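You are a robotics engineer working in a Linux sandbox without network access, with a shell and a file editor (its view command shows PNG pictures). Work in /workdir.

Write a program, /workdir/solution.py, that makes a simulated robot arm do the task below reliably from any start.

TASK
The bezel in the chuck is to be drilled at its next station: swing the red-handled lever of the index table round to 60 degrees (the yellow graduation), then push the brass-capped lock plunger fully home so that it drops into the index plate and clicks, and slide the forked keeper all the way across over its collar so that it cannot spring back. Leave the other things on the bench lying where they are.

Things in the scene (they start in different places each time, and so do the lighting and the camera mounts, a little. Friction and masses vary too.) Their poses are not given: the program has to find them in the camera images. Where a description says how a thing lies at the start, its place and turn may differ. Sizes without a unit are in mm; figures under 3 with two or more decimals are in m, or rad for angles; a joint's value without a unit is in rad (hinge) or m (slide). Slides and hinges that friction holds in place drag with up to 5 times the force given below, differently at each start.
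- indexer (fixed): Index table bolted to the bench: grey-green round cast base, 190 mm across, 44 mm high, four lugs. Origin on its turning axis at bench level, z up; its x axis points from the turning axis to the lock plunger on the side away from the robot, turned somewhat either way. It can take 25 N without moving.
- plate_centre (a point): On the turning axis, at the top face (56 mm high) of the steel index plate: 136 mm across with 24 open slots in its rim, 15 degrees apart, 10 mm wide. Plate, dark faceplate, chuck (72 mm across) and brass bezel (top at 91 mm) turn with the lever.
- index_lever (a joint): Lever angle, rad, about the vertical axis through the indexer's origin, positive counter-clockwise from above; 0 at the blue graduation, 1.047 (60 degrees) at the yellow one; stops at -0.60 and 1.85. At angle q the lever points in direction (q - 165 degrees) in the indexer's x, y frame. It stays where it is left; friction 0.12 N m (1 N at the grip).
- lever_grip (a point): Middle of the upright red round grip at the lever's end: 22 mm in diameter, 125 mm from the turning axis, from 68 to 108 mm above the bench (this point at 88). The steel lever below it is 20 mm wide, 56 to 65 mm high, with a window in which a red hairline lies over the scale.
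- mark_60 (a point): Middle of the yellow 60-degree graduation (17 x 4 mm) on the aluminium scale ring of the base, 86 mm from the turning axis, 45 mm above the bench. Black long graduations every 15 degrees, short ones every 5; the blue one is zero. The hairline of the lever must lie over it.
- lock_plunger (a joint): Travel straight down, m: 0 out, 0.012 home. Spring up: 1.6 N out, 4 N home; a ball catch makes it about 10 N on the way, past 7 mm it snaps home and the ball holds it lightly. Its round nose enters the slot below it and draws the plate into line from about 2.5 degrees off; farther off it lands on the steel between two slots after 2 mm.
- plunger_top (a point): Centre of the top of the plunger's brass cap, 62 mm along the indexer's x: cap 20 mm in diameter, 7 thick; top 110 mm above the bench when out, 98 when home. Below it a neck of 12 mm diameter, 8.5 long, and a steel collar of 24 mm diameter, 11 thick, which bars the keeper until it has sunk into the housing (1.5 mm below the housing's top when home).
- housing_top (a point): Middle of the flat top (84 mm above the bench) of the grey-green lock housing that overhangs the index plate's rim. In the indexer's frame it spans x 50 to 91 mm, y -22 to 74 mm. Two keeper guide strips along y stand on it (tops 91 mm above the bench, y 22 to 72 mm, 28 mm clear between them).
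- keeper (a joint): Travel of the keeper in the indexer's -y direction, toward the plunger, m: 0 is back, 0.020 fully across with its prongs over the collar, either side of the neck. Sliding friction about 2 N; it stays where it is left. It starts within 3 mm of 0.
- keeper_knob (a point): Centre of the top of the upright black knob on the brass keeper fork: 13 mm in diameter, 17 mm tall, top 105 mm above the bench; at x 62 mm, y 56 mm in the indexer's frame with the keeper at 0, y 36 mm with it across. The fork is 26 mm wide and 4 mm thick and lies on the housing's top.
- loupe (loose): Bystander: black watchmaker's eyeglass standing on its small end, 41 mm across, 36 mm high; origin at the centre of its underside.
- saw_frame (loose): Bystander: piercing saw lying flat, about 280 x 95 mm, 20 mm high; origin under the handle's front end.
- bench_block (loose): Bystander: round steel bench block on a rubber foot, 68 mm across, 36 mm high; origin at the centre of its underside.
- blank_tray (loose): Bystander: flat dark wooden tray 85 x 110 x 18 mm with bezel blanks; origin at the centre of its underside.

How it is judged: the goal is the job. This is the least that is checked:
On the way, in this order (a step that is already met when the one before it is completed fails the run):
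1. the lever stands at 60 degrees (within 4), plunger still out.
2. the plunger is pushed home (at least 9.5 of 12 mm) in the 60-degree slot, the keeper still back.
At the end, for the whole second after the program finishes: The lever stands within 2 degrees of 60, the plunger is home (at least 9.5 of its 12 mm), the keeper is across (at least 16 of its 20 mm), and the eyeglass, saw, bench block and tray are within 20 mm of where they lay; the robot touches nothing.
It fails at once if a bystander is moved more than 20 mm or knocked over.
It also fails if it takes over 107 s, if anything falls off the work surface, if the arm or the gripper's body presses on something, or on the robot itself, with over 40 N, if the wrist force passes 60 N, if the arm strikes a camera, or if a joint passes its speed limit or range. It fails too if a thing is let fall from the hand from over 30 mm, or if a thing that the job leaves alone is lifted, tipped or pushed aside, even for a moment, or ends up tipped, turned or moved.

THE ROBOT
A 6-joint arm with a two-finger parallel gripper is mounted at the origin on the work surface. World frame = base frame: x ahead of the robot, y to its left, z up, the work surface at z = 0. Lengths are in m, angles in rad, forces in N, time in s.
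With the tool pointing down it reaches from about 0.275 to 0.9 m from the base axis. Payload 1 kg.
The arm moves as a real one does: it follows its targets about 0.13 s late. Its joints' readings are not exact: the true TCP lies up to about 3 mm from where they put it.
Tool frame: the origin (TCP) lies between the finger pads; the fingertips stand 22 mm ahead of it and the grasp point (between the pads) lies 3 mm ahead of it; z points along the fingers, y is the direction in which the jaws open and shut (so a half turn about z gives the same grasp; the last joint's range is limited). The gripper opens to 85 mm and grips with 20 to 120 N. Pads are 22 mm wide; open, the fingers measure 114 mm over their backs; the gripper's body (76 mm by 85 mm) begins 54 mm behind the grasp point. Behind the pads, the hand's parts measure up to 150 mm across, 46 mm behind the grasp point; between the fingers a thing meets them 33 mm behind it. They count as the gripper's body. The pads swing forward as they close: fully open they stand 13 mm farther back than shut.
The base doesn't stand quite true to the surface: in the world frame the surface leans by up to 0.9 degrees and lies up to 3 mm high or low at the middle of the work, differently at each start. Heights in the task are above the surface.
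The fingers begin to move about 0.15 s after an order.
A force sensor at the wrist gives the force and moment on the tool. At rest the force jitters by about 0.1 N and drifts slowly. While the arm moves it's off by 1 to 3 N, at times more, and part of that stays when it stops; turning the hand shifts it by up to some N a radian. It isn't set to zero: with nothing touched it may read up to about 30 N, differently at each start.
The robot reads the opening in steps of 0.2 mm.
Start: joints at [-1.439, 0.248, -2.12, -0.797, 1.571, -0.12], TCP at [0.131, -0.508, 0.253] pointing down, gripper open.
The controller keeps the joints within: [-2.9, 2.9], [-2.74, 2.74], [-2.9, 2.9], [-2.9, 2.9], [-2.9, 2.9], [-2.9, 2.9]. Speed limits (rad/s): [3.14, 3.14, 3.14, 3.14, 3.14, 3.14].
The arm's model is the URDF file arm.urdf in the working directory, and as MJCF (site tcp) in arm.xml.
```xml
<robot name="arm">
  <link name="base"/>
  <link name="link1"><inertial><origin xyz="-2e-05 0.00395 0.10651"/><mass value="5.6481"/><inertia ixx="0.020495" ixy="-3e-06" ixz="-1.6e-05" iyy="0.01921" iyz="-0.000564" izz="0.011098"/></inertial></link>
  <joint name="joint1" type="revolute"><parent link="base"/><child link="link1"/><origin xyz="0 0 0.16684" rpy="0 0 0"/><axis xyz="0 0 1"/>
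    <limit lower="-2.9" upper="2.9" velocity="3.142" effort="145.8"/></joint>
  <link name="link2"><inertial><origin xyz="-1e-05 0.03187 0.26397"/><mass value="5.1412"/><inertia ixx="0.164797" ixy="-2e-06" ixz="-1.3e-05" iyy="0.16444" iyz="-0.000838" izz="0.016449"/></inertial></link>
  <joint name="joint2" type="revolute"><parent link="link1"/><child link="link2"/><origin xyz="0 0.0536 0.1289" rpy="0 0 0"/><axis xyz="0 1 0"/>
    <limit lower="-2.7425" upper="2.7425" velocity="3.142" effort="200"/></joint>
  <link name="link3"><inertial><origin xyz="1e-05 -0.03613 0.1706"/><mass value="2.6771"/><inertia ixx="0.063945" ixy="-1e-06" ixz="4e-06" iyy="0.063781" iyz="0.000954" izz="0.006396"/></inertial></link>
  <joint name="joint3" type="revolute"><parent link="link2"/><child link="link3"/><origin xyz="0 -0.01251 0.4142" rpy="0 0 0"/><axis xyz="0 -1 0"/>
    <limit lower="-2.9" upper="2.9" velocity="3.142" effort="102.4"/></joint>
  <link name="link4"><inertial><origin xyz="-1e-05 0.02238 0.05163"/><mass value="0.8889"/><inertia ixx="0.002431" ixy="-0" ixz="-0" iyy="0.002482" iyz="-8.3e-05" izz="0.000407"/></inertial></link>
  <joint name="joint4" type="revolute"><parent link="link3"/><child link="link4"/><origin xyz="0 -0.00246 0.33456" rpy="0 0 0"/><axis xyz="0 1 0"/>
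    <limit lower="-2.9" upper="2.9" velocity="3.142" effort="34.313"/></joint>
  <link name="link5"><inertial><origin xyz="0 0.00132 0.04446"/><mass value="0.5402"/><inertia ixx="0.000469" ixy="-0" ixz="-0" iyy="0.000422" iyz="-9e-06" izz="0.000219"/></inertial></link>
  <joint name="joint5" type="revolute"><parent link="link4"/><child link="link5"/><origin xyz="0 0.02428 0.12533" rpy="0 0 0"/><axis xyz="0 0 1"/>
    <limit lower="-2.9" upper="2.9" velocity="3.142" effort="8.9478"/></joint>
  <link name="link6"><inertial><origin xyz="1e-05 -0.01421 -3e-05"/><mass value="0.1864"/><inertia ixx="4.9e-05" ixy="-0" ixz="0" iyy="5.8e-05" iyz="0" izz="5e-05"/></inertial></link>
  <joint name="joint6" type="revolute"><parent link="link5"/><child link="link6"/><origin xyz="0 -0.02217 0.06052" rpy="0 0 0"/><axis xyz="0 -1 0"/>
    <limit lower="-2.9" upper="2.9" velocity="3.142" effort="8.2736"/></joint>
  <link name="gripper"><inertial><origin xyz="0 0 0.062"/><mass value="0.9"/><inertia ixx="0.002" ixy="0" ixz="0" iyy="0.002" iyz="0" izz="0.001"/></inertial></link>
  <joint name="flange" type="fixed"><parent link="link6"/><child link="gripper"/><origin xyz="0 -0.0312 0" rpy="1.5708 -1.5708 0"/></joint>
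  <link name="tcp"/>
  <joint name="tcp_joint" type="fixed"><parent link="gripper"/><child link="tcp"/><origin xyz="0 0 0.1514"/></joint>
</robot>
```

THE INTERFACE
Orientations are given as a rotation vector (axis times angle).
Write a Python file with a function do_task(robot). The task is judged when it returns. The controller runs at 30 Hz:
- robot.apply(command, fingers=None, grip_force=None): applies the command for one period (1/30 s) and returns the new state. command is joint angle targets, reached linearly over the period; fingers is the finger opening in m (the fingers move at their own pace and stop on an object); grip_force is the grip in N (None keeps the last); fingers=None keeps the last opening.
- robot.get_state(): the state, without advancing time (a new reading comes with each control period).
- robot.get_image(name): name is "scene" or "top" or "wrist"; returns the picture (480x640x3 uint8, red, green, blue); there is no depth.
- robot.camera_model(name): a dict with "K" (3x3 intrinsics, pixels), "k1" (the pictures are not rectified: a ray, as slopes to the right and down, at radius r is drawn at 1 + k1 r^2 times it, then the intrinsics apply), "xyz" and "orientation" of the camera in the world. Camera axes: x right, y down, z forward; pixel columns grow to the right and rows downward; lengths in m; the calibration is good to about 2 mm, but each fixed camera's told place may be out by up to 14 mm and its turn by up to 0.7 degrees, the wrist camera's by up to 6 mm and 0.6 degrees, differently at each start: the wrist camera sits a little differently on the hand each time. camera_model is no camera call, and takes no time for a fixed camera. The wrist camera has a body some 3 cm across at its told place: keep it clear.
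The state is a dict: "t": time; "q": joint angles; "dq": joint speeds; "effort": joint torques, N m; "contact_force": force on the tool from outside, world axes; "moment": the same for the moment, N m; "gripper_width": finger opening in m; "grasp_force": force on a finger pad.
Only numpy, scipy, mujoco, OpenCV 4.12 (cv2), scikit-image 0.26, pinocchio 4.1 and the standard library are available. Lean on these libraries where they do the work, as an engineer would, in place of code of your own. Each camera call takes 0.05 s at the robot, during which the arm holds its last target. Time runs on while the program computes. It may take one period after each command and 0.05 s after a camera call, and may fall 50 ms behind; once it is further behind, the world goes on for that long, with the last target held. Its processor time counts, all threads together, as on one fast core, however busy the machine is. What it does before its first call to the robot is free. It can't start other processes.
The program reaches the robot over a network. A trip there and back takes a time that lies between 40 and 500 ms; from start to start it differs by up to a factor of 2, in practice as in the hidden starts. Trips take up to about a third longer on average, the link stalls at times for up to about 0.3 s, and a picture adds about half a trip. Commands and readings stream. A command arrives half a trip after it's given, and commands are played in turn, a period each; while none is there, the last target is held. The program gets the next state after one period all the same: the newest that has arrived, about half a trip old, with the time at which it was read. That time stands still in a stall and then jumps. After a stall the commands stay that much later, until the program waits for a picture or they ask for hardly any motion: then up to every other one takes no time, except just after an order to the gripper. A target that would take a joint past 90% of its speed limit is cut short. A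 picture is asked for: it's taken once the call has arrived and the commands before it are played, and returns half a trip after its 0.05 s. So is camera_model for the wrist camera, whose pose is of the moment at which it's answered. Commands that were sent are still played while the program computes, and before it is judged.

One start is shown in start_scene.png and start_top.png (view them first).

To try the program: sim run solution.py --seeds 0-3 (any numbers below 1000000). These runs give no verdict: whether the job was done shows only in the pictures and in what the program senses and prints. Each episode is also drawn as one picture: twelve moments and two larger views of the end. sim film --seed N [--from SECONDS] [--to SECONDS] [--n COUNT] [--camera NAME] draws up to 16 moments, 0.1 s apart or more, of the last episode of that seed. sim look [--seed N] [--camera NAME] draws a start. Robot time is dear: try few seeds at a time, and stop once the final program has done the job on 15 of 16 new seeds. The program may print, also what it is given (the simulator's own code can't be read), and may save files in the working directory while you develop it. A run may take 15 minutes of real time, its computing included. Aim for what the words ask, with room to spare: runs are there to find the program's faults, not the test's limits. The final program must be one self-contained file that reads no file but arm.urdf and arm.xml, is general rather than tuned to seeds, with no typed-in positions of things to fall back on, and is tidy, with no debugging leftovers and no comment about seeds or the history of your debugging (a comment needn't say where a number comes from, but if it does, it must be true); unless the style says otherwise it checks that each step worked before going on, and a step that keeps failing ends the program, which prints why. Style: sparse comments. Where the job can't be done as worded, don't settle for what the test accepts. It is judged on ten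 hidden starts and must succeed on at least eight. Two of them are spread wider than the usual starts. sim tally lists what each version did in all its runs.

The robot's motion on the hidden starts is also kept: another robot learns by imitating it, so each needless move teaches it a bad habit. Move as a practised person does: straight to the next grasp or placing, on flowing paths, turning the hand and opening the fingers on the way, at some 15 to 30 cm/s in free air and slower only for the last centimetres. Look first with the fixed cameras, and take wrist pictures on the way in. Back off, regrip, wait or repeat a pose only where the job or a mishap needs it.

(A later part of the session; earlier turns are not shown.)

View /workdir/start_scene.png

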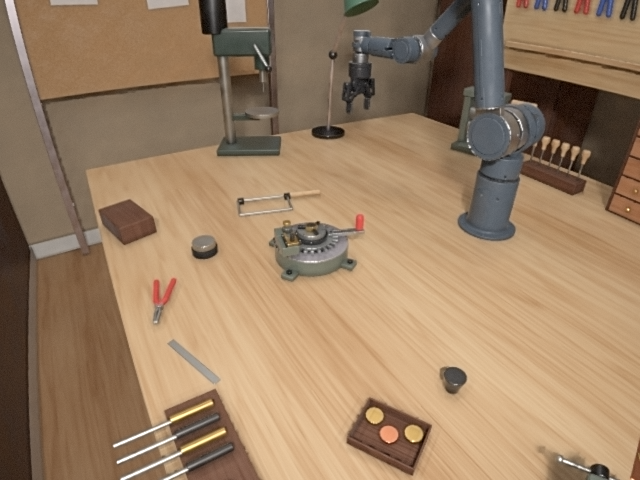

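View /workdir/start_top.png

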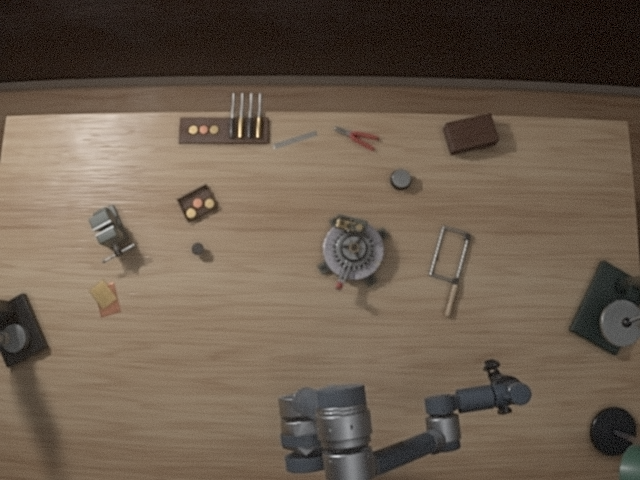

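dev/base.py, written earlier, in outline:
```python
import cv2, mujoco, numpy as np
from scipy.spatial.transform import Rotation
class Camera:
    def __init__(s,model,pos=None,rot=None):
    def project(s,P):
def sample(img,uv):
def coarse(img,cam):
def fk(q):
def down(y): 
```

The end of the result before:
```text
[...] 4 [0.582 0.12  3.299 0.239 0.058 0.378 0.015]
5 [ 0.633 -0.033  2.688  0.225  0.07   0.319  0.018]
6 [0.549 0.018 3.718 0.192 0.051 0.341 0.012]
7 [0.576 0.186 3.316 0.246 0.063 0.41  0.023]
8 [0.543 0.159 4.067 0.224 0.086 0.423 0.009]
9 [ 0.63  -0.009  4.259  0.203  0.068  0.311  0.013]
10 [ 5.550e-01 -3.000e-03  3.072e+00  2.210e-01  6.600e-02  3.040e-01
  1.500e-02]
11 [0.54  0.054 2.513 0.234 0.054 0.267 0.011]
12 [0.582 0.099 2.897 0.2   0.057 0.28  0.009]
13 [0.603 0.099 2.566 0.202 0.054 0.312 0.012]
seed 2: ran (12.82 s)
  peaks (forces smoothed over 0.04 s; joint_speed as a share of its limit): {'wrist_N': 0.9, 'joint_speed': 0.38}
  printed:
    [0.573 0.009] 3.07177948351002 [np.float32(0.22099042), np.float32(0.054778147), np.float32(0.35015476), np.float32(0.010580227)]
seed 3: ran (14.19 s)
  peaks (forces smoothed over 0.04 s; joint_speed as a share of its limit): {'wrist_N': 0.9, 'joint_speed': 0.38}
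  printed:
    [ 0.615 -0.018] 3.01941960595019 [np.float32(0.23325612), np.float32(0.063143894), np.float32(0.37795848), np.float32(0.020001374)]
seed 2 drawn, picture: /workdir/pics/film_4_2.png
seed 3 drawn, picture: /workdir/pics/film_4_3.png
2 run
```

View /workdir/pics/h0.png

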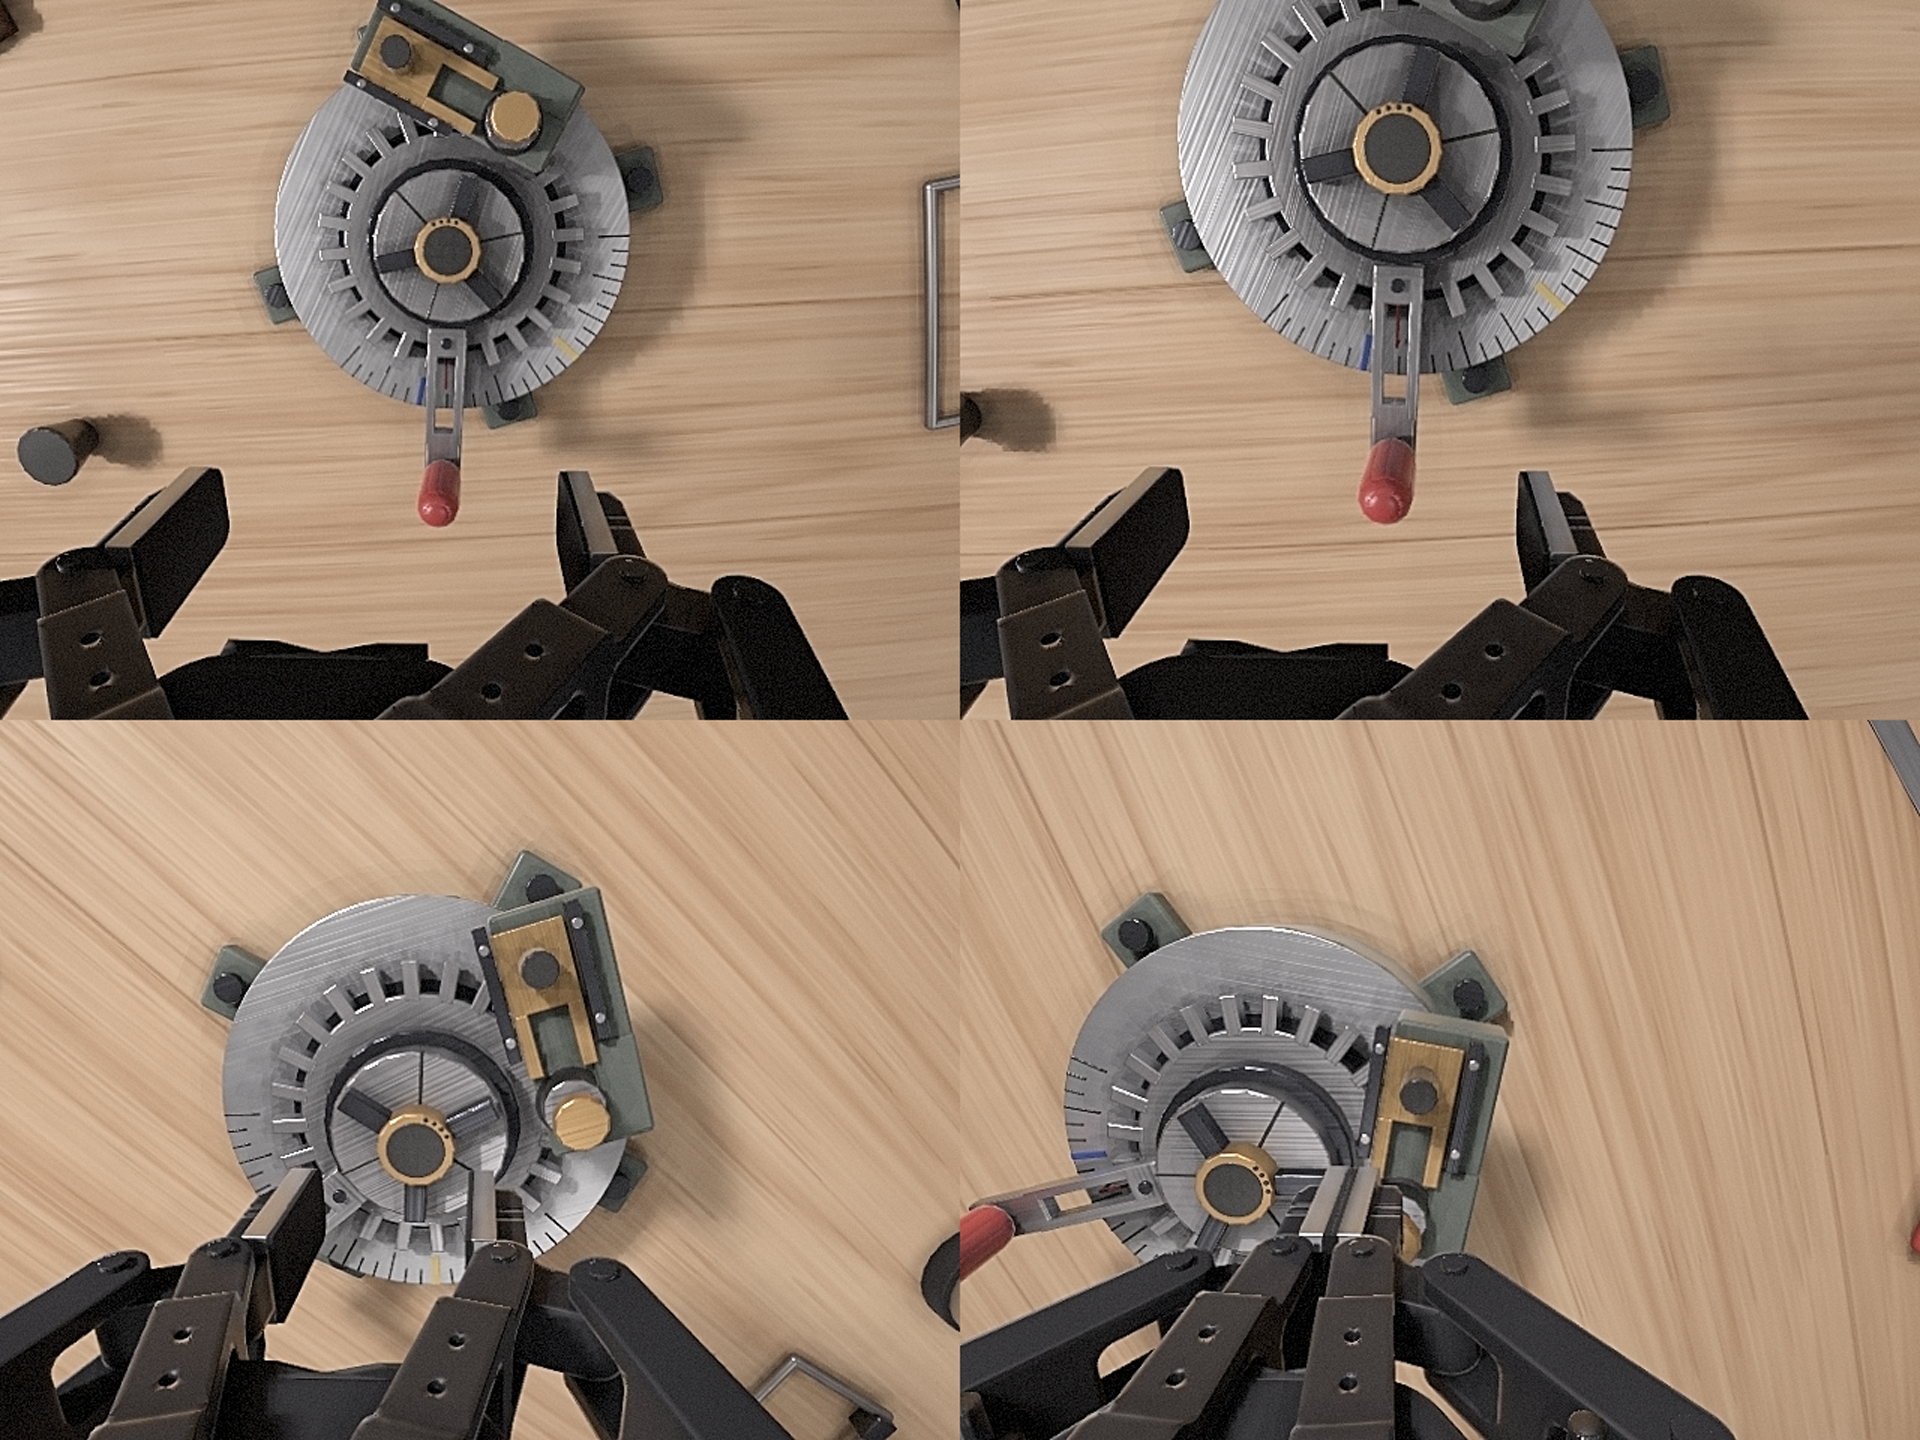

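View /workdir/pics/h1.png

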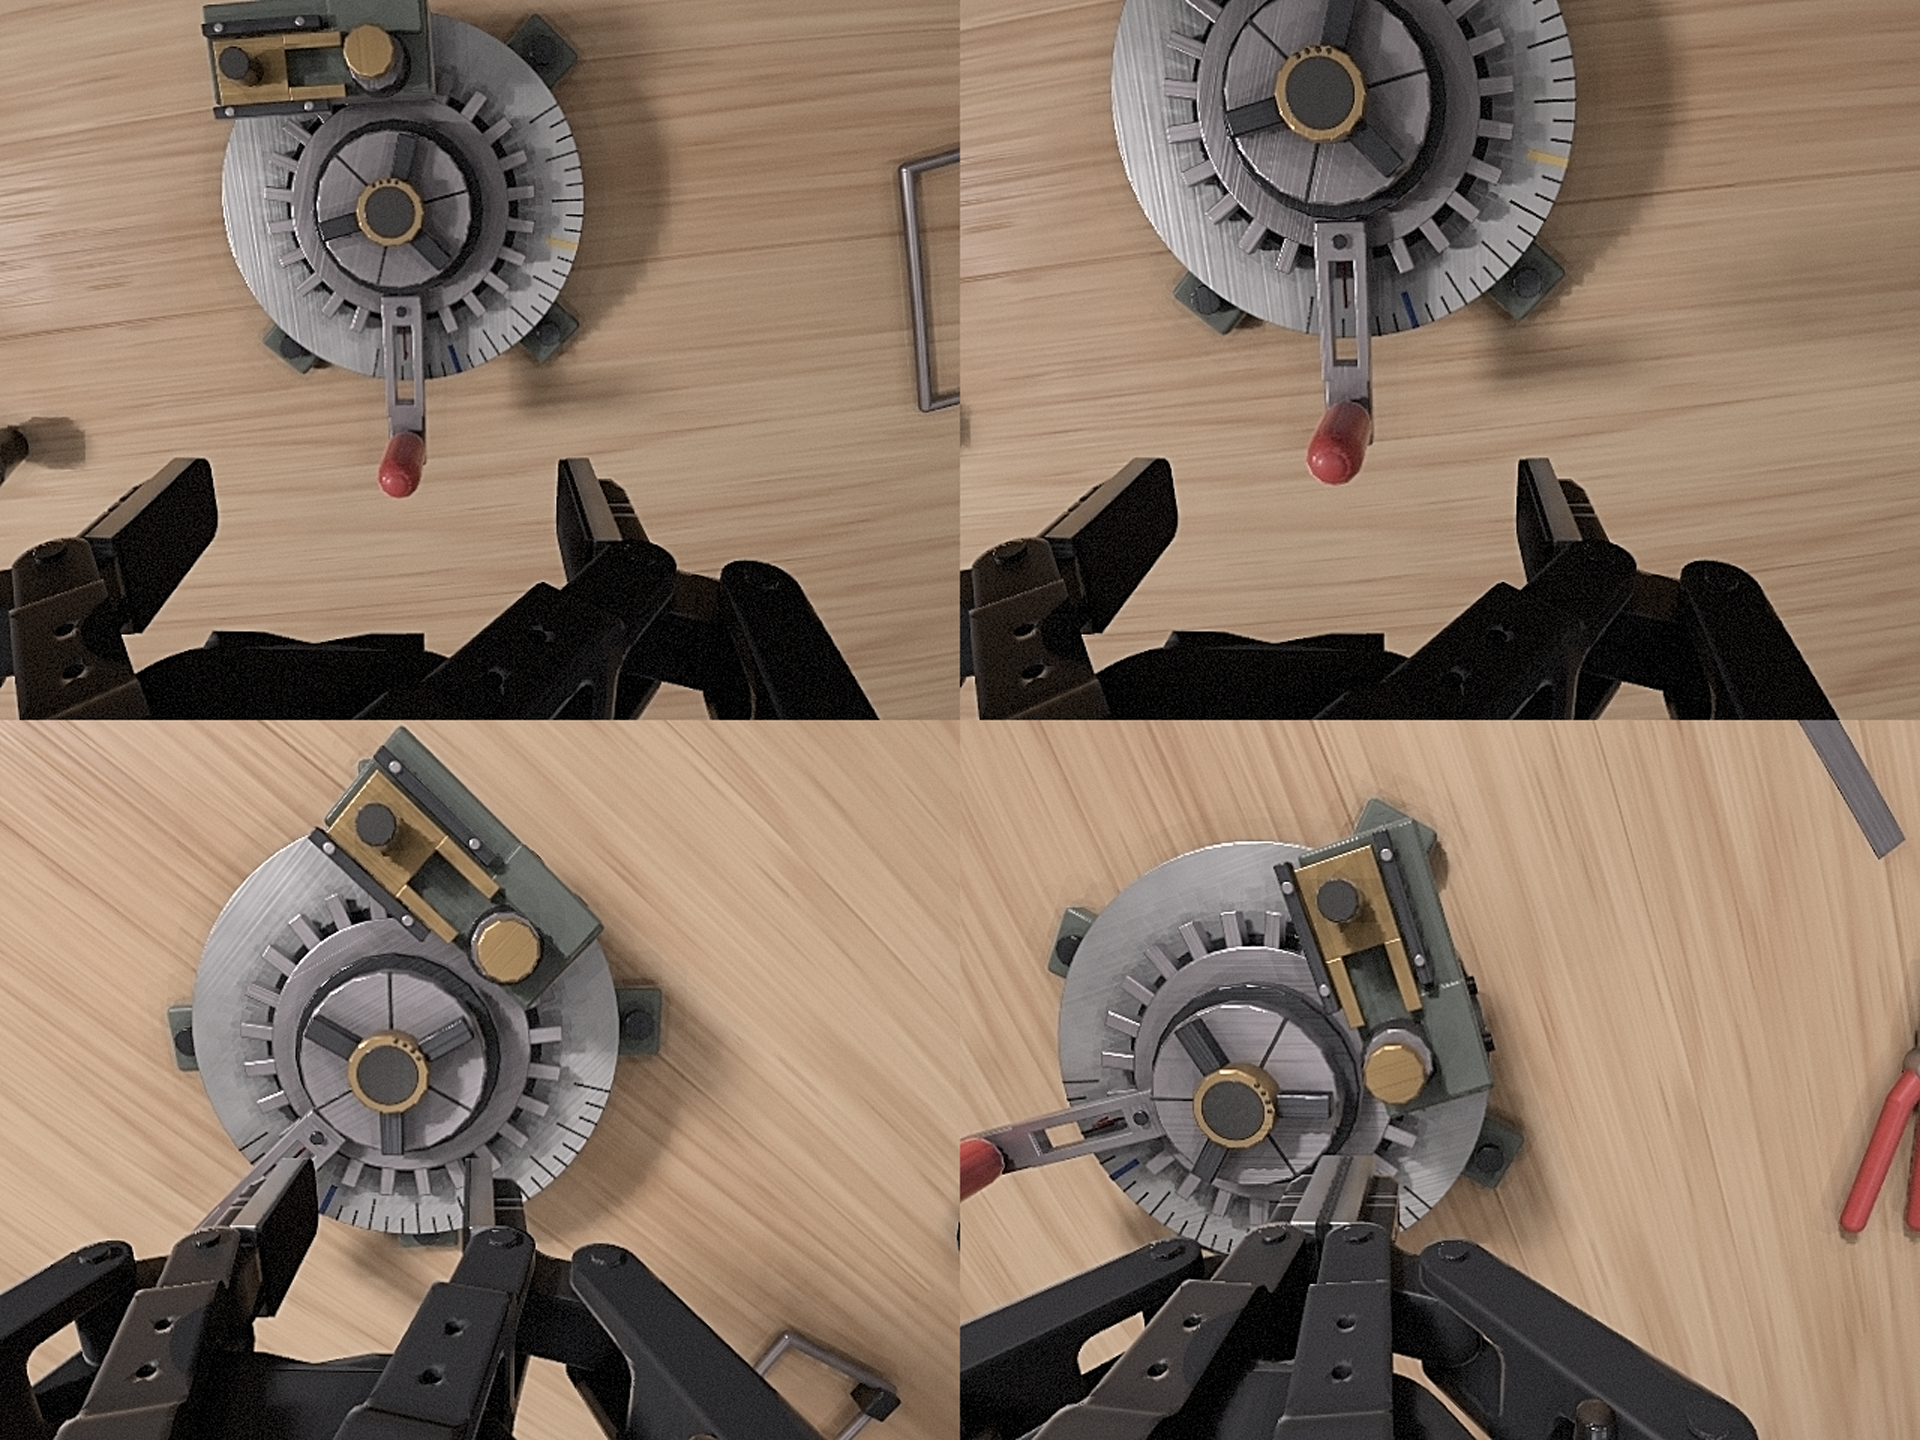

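```bash
cd /workdir; cat > dev/t1.py <<'E'
import sys;sys.path.insert(0,'dev')
from base import *
import pickle
np.set_printoptions(precision=2,suppress=True,linewidth=160)
for k in (0,1):
    D=pickle.load(open(f'data/hover_{k}.pkl','rb'))
    L=D['log']
    for i,(q,s) in enumerate(L):
        if i<3 or 85<i<112 or i>len(L)-22 and i%2: print(i,round(s['t'],2),fk(q)[0]*1e3,(fk(s['q'])[0]-fk(q)[0])*1e3,(s['q']-q)*1e3,s['contact_force'],s['gripper_width'])
    p,R=fk(L[-1][1]['q']);c=D['wm'];print(R.T@(c['xyz']-p)*1e3,Rotation.from_matrix(R.T@Rotation.from_rotvec(c['orientation']).as_matrix()).as_rotvec(degrees=True))
    for im,st,q in D['pics']: print((fk(st['q'])[0]-fk(q)[0])*1e3,(st['q']-q)*1e3)
I=[pickle.load(open(f'data/hover_{k}.pkl','rb'))['pics'][0][0][290:440,:480,::-1] for k in (0,1)]
I=np.vstack(I);I=(255*(I/255)**.6).astype('uint8')
cv2.imwrite('pics/z.png',cv2.resize(I,None,fx=4,fy=4,interpolation=cv2.INTER_CUBIC))
E
python dev/t1.py
```

View /workdir/pics/z.png

```text
0 0.42 [ 130.65 -506.85  249.12] [-0.01 -0.07  0.05] [-0.06  0.33 10.16 21.71  0.03 -0.02] [-0.23 -1.68 -6.52] 0.085413
1 0.45 [ 130.68 -506.81  249.12] [-0.03 -0.12  0.09] [-0.09  0.33 10.28 21.73  0.02 -0.02] [-0.15 -1.63 -6.56] 0.085413
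2 0.49 [ 130.76 -506.7   249.12] [-0.1  -0.21  0.07] [-0.27  0.5  10.51 21.87  0.04  0.05] [-0.17 -1.74 -6.5 ] 0.085413
86 3.28 [510.42   9.48 230.14] [-34.03 -44.8    3.67] [-101.23  -71.56  -93.3   -28.79    0.27    4.68] [ 0.15 -1.33 -7.12] 0.085413
87 3.33 [511.2   10.54 230.1 ] [-30.04 -39.33   3.47] [-88.04 -64.04 -83.92 -26.96   0.28   5.04] [ 0.26 -1.71 -6.5 ] 0.085413
88 3.36 [511.82  11.38 230.07] [-27.12 -35.31   3.32] [-78.5  -58.49 -76.86 -25.43   0.29   5.26] [-0.07 -1.49 -6.15] 0.085413
89 3.38 [512.3   12.03 230.04] [-25.12 -32.51   3.18] [-71.89 -54.57 -71.91 -24.28   0.25   5.42] [-0.28 -1.24 -6.19] 0.085413
90 3.42 [512.65  12.51 230.02] [-21.62 -27.64   2.94] [-60.73 -47.58 -62.83 -21.91   0.26   5.57] [-0.42 -1.22 -6.3 ] 0.085413
91 3.46 [512.89  12.83 230.01] [-18.97 -24.09   2.69] [-52.68 -42.11 -55.56 -19.5    0.31   5.62] [-0.2  -0.88 -6.28] 0.085413
92 3.49 [513.03  13.03 230.01] [-16.41 -20.8    2.38] [-45.27 -36.64 -48.38 -17.06   0.3    5.05] [-0.3  -1.09 -6.4 ] 0.085413
93 3.52 [513.11  13.14 230.  ] [-14.62 -18.52   2.13] [-40.16 -32.71 -43.27 -15.29   0.27   4.67] [ 0.49 -0.67 -6.14] 0.085413
94 3.55 [513.14  13.18 230.  ] [-12.38 -15.63   1.77] [-33.77 -27.65 -36.79 -13.06   0.25   4.08] [ 0.32 -1.   -6.49] 0.085413
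95 3.59 [513.15  13.19 230.  ] [ -9.83 -12.38   1.42] [-26.66 -22.03 -29.43 -10.6    0.27   3.38] [ 0.11 -1.32 -6.31] 0.085413
96 3.62 [513.15  13.19 230.  ] [ -8.07 -10.12   1.13] [-21.75 -18.02 -24.26  -8.82   0.27   2.85] [-0.13 -1.78 -6.53] 0.085413
97 3.66 [513.15  13.19 230.  ] [-6.53 -8.16  0.86] [-17.49 -14.47 -19.74  -7.32   0.23   2.31] [-0.21 -1.48 -6.67] 0.085413
98 3.69 [513.15  13.19 230.  ] [-5.18 -6.45  0.69] [-13.8  -11.5  -15.74  -5.95   0.22   1.9 ] [-0.1  -1.5  -6.29] 0.085413
99 3.73 [513.15  13.19 230.  ] [-4.02 -4.97  0.53] [-10.65  -8.91 -12.32  -4.78   0.2    1.52] [-0.35 -1.5  -6.3 ] 0.085413
100 3.76 [513.15  13.19 230.  ] [-3.08 -3.77  0.41] [-8.06 -6.84 -9.49 -3.79  0.17  1.18] [-0.29 -1.06 -6.41] 0.085413
101 3.78 [513.15  13.19 230.  ] [-2.48 -3.    0.3 ] [-6.44 -5.44 -7.7  -3.17  0.17  0.96] [-0.43 -1.   -6.29] 0.085413
102 3.83 [513.15  13.19 230.  ] [-1.65 -1.95  0.22] [-4.21 -3.66 -5.24 -2.33  0.19  0.62] [-0.14 -1.21 -6.31] 0.085413
103 3.86 [513.15  13.19 230.  ] [-1.19 -1.34  0.13] [-2.91 -2.59 -3.78 -1.71  0.18  0.46] [-0.14 -1.41 -6.13] 0.085413
104 3.89 [513.15  13.19 230.  ] [-0.82 -0.91  0.09] [-2.   -1.77 -2.66 -1.33  0.17  0.3 ] [-0.12 -1.2  -6.38] 0.085413
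105 3.92 [513.15  13.19 230.  ] [-0.6  -0.67  0.08] [-1.48 -1.33 -2.01 -1.1   0.12  0.25] [-0.21 -1.23 -6.38] 0.085413
106 3.96 [513.15  13.19 230.  ] [-0.37 -0.4   0.08] [-0.89 -0.88 -1.29 -0.77  0.12  0.11] [-0.13 -1.38 -6.46] 0.085413
107 3.99 [513.15  13.19 230.  ] [-0.26 -0.26  0.05] [-0.62 -0.6  -0.93 -0.6   0.13  0.06] [-0.11 -1.36 -6.53] 0.085413
108 4.59 [513.15  13.19 230.  ] [-0.01  0.    0.  ] [-0.03 -0.03 -0.04 -0.03  0.09 -0.02] [-0.24 -1.5  -6.4 ] 0.085413
109 4.62 [513.13  13.19 229.98] [0.   0.01 0.02] [-0.02 -0.04  0.04  0.1   0.1  -0.01] [-0.1  -1.48 -6.43] 0.085413
110 4.66 [513.04  13.19 229.84] [ 0.11 -0.02  0.17] [-0.04 -0.19  0.5   0.64  0.06 -0.01] [-0.15 -1.46 -6.33] 0.085413
111 4.69 [512.8   13.21 229.49] [ 0.33 -0.03  0.5 ] [-0.02 -0.54  1.57  2.13  0.07  0.03] [-0.09 -1.49 -6.32] 0.085413
229 9.76 [620.2    5.7  160.54] [-28.82   2.04   7.27] [ -1.09 -58.5  -91.74 -35.66   0.07 272.45] [-0.74 -1.77 -6.83] 0.0
231 9.82 [621.8    5.59 160.22] [-25.49   1.8    6.52] [ -0.97 -51.87 -81.52 -31.92   0.06 241.28] [-0.18 -1.93 -6.96] 0.0
233 9.88 [622.62   5.53 160.05] [-21.89   1.55   5.73] [ -0.83 -44.78 -70.37 -27.76   0.09 207.74] [-0.44 -1.34 -6.83] 0.0
235 9.96 [622.87   5.51 160.  ] [-16.61   1.16   4.54] [ -0.65 -34.35 -53.76 -21.37   0.07 158.56] [-0.38 -1.97 -6.31] 0.0
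237 10.03 [622.88   5.51 160.  ] [-12.1    0.84   3.57] [ -0.47 -25.51 -39.46 -15.81   0.05 116.62] [-0.58 -0.77 -6.03] 0.0
239 10.09 [622.88   5.51 160.  ] [-8.17  0.54  2.71] [ -0.37 -17.82 -26.97 -10.93   0.04  80.  ] [-0.   -1.69 -6.22] 0.0
241 10.16 [622.88   5.51 160.  ] [-4.99  0.32  2.01] [ -0.25 -11.56 -16.78  -6.91   0.05  50.32] [-0.43 -1.31 -6.4 ] 0.0
243 10.22 [622.88   5.51 160.  ] [-2.64  0.2   1.45] [-0.09 -6.87 -9.18 -3.83  0.06 28.21] [-0.36 -1.64 -6.5 ] 0.0
245 10.29 [622.88   5.51 160.  ] [-1.1   0.06  1.1 ] [-0.1  -3.83 -4.24 -1.89  0.13 13.66] [-0.2  -1.67 -6.68] 0.0
247 10.36 [622.88   5.51 160.  ] [-0.38  0.02  0.74] [-0.05 -2.01 -1.71 -0.77  0.07  5.69] [-0.3  -1.57 -6.47] 0.0
249 11.0 [622.88   5.51 160.  ] [-0.02 -0.01  0.01] [ 0.03 -0.05 -0.04  0.01 -0.17 -0.04] [-0.46 -1.41 -6.5 ] 0.0
[  69.87   24.77 -121.41] [-12.73 -12.87  89.35]
[-0.01  0.    0.  ] [-0.03 -0.03 -0.04 -0.03  0.09 -0.02]
[0.04 0.06 0.01] [ 0.1   0.02  0.12  0.08  0.06 -0.03]
[-0.16  0.02 -0.54] [-0.01  0.91 -0.2  -0.26  0.07 -0.07]
[-0.02 -0.01  0.01] [ 0.03 -0.05 -0.04  0.01 -0.17 -0.04]
0 0.59 [ 130.32 -503.9   246.37] [-0.01 -0.09  0.1 ] [-0.07  0.33 15.53 33.4   0.08 -0.  ] [ 2.06 -0.11  0.37] 0.085413
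1 0.62 [ 130.35 -503.86  246.37] [-0.06 -0.09  0.06] [-0.18  0.39 15.56 33.52  0.11  0.03] [ 2.04 -0.1   0.4 ] 0.085413
2 0.66 [ 130.44 -503.76  246.37] [-0.15 -0.06 -0.12] [-0.33  0.67 15.59 33.76  0.06  0.07] [2.09 0.03 0.  ] 0.085413
86 3.46 [552.42 -14.2  230.12] [-61.53 -70.24   4.21] [-157.29 -111.21 -158.75  -54.07    0.24   11.37] [ 1.55  0.39 -0.21] 0.085413
87 3.49 [553.28 -13.2  230.08] [-56.94 -64.84   4.  ] [-143.83 -103.91 -149.22  -51.74    0.24   11.84] [1.85 0.06 0.29] 0.085413
88 3.52 [553.97 -12.4  230.06] [-52.42 -59.5    3.77] [-130.82  -96.51 -139.39  -49.18    0.26   12.17] [ 1.82  0.64 -0.14] 0.085413
89 3.56 [554.5  -11.78 230.04] [-47.98 -54.28   3.56] [-118.36  -89.12 -129.33  -46.4     0.26   12.42] [1.55 0.6  0.34] 0.085413
90 3.59 [554.89 -11.33 230.02] [-43.68 -49.2    3.33] [-106.46  -81.75 -119.27  -43.57    0.22   12.64] [1.83 0.46 0.44] 0.085413
91 3.62 [555.16 -11.02 230.01] [-39.5  -44.28   3.12] [ -95.12  -74.52 -109.18  -40.59    0.2    12.64] [ 2.19 -0.07  0.01] 0.085413
92 3.66 [555.32 -10.83 230.  ] [-35.45 -39.54   2.93] [-84.42 -67.47 -99.17 -37.59   0.26  11.87] [2.35 0.06 0.14] 0.085413
93 3.69 [555.41 -10.73 230.  ] [-31.62 -35.02   2.74] [-74.35 -60.7  -89.5  -34.58   0.24  11.05] [2.47 0.5  0.3 ] 0.085413
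94 3.73 [555.44 -10.69 230.  ] [-27.99 -30.74   2.55] [-64.93 -54.19 -80.02 -31.34   0.22  10.15] [2.22 0.55 0.42] 0.085413
95 3.76 [555.45 -10.69 230.  ] [-24.5  -26.75   2.32] [-56.25 -47.79 -70.55 -27.73   0.28   9.22] [2.06 0.47 0.19] 0.085413
96 3.79 [555.45 -10.69 230.  ] [-21.26 -23.16   2.01] [-48.45 -41.56 -61.53 -24.21   0.26   8.26] [2.43 0.84 0.04] 0.085413
97 3.83 [555.45 -10.69 230.  ] [-18.25 -19.89   1.73] [-41.4  -35.78 -53.09 -20.94   0.22   7.29] [ 2.5   0.38 -0.16] 0.085413
98 3.86 [555.45 -10.69 230.  ] [-15.53 -16.88   1.43] [-35.   -30.42 -45.38 -17.96   0.24   6.38] [ 1.9   0.68 -0.35] 0.085413
99 3.89 [555.45 -10.69 230.  ] [-13.04 -14.18   1.19] [-29.3  -25.56 -38.31 -15.28   0.23   5.47] [ 2.01  0.42 -0.03] 0.085413
100 3.92 [555.45 -10.69 230.  ] [-10.84 -11.77   0.93] [-24.24 -21.16 -32.   -12.89   0.2    4.64] [2.44 0.57 0.46] 0.085413
101 3.96 [555.45 -10.69 230.  ] [-8.87 -9.64  0.73] [-19.8  -17.29 -26.3  -10.67   0.23   3.9 ] [2.1  0.06 0.21] 0.085413
102 3.99 [555.45 -10.69 230.  ] [-7.16 -7.78  0.57] [-15.93 -13.94 -21.34  -8.76   0.17   3.22] [2.25 0.03 0.13] 0.085413
103 4.03 [555.45 -10.69 230.  ] [-5.7  -6.13  0.41] [-12.59 -11.03 -17.05  -7.07   0.23   2.57] [ 2.29 -0.06 -0.03] 0.085413
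104 4.06 [555.45 -10.69 230.  ] [-4.42 -4.72  0.32] [ -9.68  -8.55 -13.32  -5.68   0.21   2.  ] [ 2.13 -0.27  0.26] 0.085413
105 4.09 [555.45 -10.69 230.  ] [-3.37 -3.59  0.2 ] [ -7.37  -6.45 -10.21  -4.41   0.18   1.56] [1.95 0.24 0.26] 0.085413
106 4.12 [555.45 -10.69 230.  ] [-2.53 -2.62  0.12] [-5.41 -4.79 -7.7  -3.39  0.17  1.16] [2.11 0.14 0.04] 0.085413
107 4.16 [555.45 -10.69 230.  ] [-1.82 -1.88  0.1 ] [-3.89 -3.47 -5.61 -2.57  0.15  0.82] [ 2.22  0.1  -0.07] 0.085413
108 5.0 [555.45 -10.69 230.  ] [ 0.02 -0.02  0.02] [-0.03 -0.01  0.01 -0.06  0.01  0.  ] [ 1.62 -0.01 -0.05] 0.085413
109 5.03 [555.43 -10.69 229.98] [ 0.    0.02 -0.01] [0.02 0.01 0.05 0.1  0.05 0.02] [ 1.71 -0.04 -0.  ] 0.085413
110 5.07 [555.34 -10.67 229.84] [ 0.1  -0.01  0.14] [-0.   -0.12  0.49  0.66  0.03 -0.03] [ 1.74 -0.07  0.07] 0.085413
111 5.1 [555.11 -10.65 229.49] [ 0.33 -0.04  0.51] [-0.   -0.44  1.6   2.05  0.04  0.02] [ 1.73 -0.03  0.07] 0.085413
229 10.65 [661.96 -23.77 160.54] [-39.01   4.81  10.27] [  -0.53  -81.6  -130.61  -52.68    0.01  413.28] [ 0.86 -0.15 -0.76] 0.0
231 10.72 [663.56 -23.96 160.22] [-36.93   4.58   9.73] [  -0.48  -77.3  -124.12  -50.25    0.07  390.84] [ 1.89 -0.05 -0.49] 0.0
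233 10.78 [664.37 -24.06 160.05] [-33.3    4.11   9.05] [  -0.45  -70.24 -112.64  -45.99    0.05  353.75] [ 1.13  0.25 -0.35] 0.0
235 10.85 [664.62 -24.09 160.  ] [-28.75   3.53   8.05] [ -0.42 -61.11 -97.78 -40.14   0.03 306.12] [ 2.07  0.32 -0.38] 0.0
237 10.92 [664.63 -24.09 160.  ] [-23.76   2.92   6.94] [ -0.34 -51.06 -81.3  -33.52   0.05 253.9 ] [ 1.56 -0.63  0.11] 0.0
239 10.98 [664.63 -24.09 160.  ] [-18.78   2.29   5.86] [ -0.29 -41.05 -64.78 -26.92   0.01 201.89] [ 1.96 -0.52 -0.21] 0.0
241 11.05 [664.63 -24.09 160.  ] [-14.09   1.71   4.8 ] [ -0.23 -31.56 -49.06 -20.49   0.03 152.72] [ 1.65 -0.07  0.18] 0.0
243 11.12 [664.63 -24.09 160.  ] [-9.88  1.18  3.83] [ -0.2  -23.   -34.88 -14.68   0.03 108.74] [ 2.11  0.04 -0.43] 0.0
245 11.18 [664.63 -24.09 160.  ] [-6.33  0.77  3.05] [ -0.11 -15.84 -22.85  -9.74   0.06  71.65] [ 2.19  0.42 -0.27] 0.0
247 11.25 [664.63 -24.09 160.  ] [-3.57  0.41  2.43] [ -0.1  -10.24 -13.44  -5.83   0.02  42.73] [ 1.65  0.12 -0.09] 0.0
249 12.13 [664.63 -24.09 160.  ] [0.01 0.02 0.02] [ 0.03 -0.03 -0.01 -0.03 -0.   -0.04] [ 1.67 -0.16 -0.09] 0.0
[  69.86   24.74 -121.39] [-12.73 -12.88  89.35]
[ 0.02 -0.02  0.02] [-0.03 -0.01  0.01 -0.06  0.01  0.  ]
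[ 0.02  0.43 -0.03] [0.81 0.08 0.05 0.03 0.05 0.02]
[-0.17 -0.13 -0.6 ] [-0.26  0.93 -0.17 -0.17  0.05 -0.05]
[0.01 0.02 0.02] [ 0.03 -0.03 -0.01 -0.03 -0.   -0.04]
```

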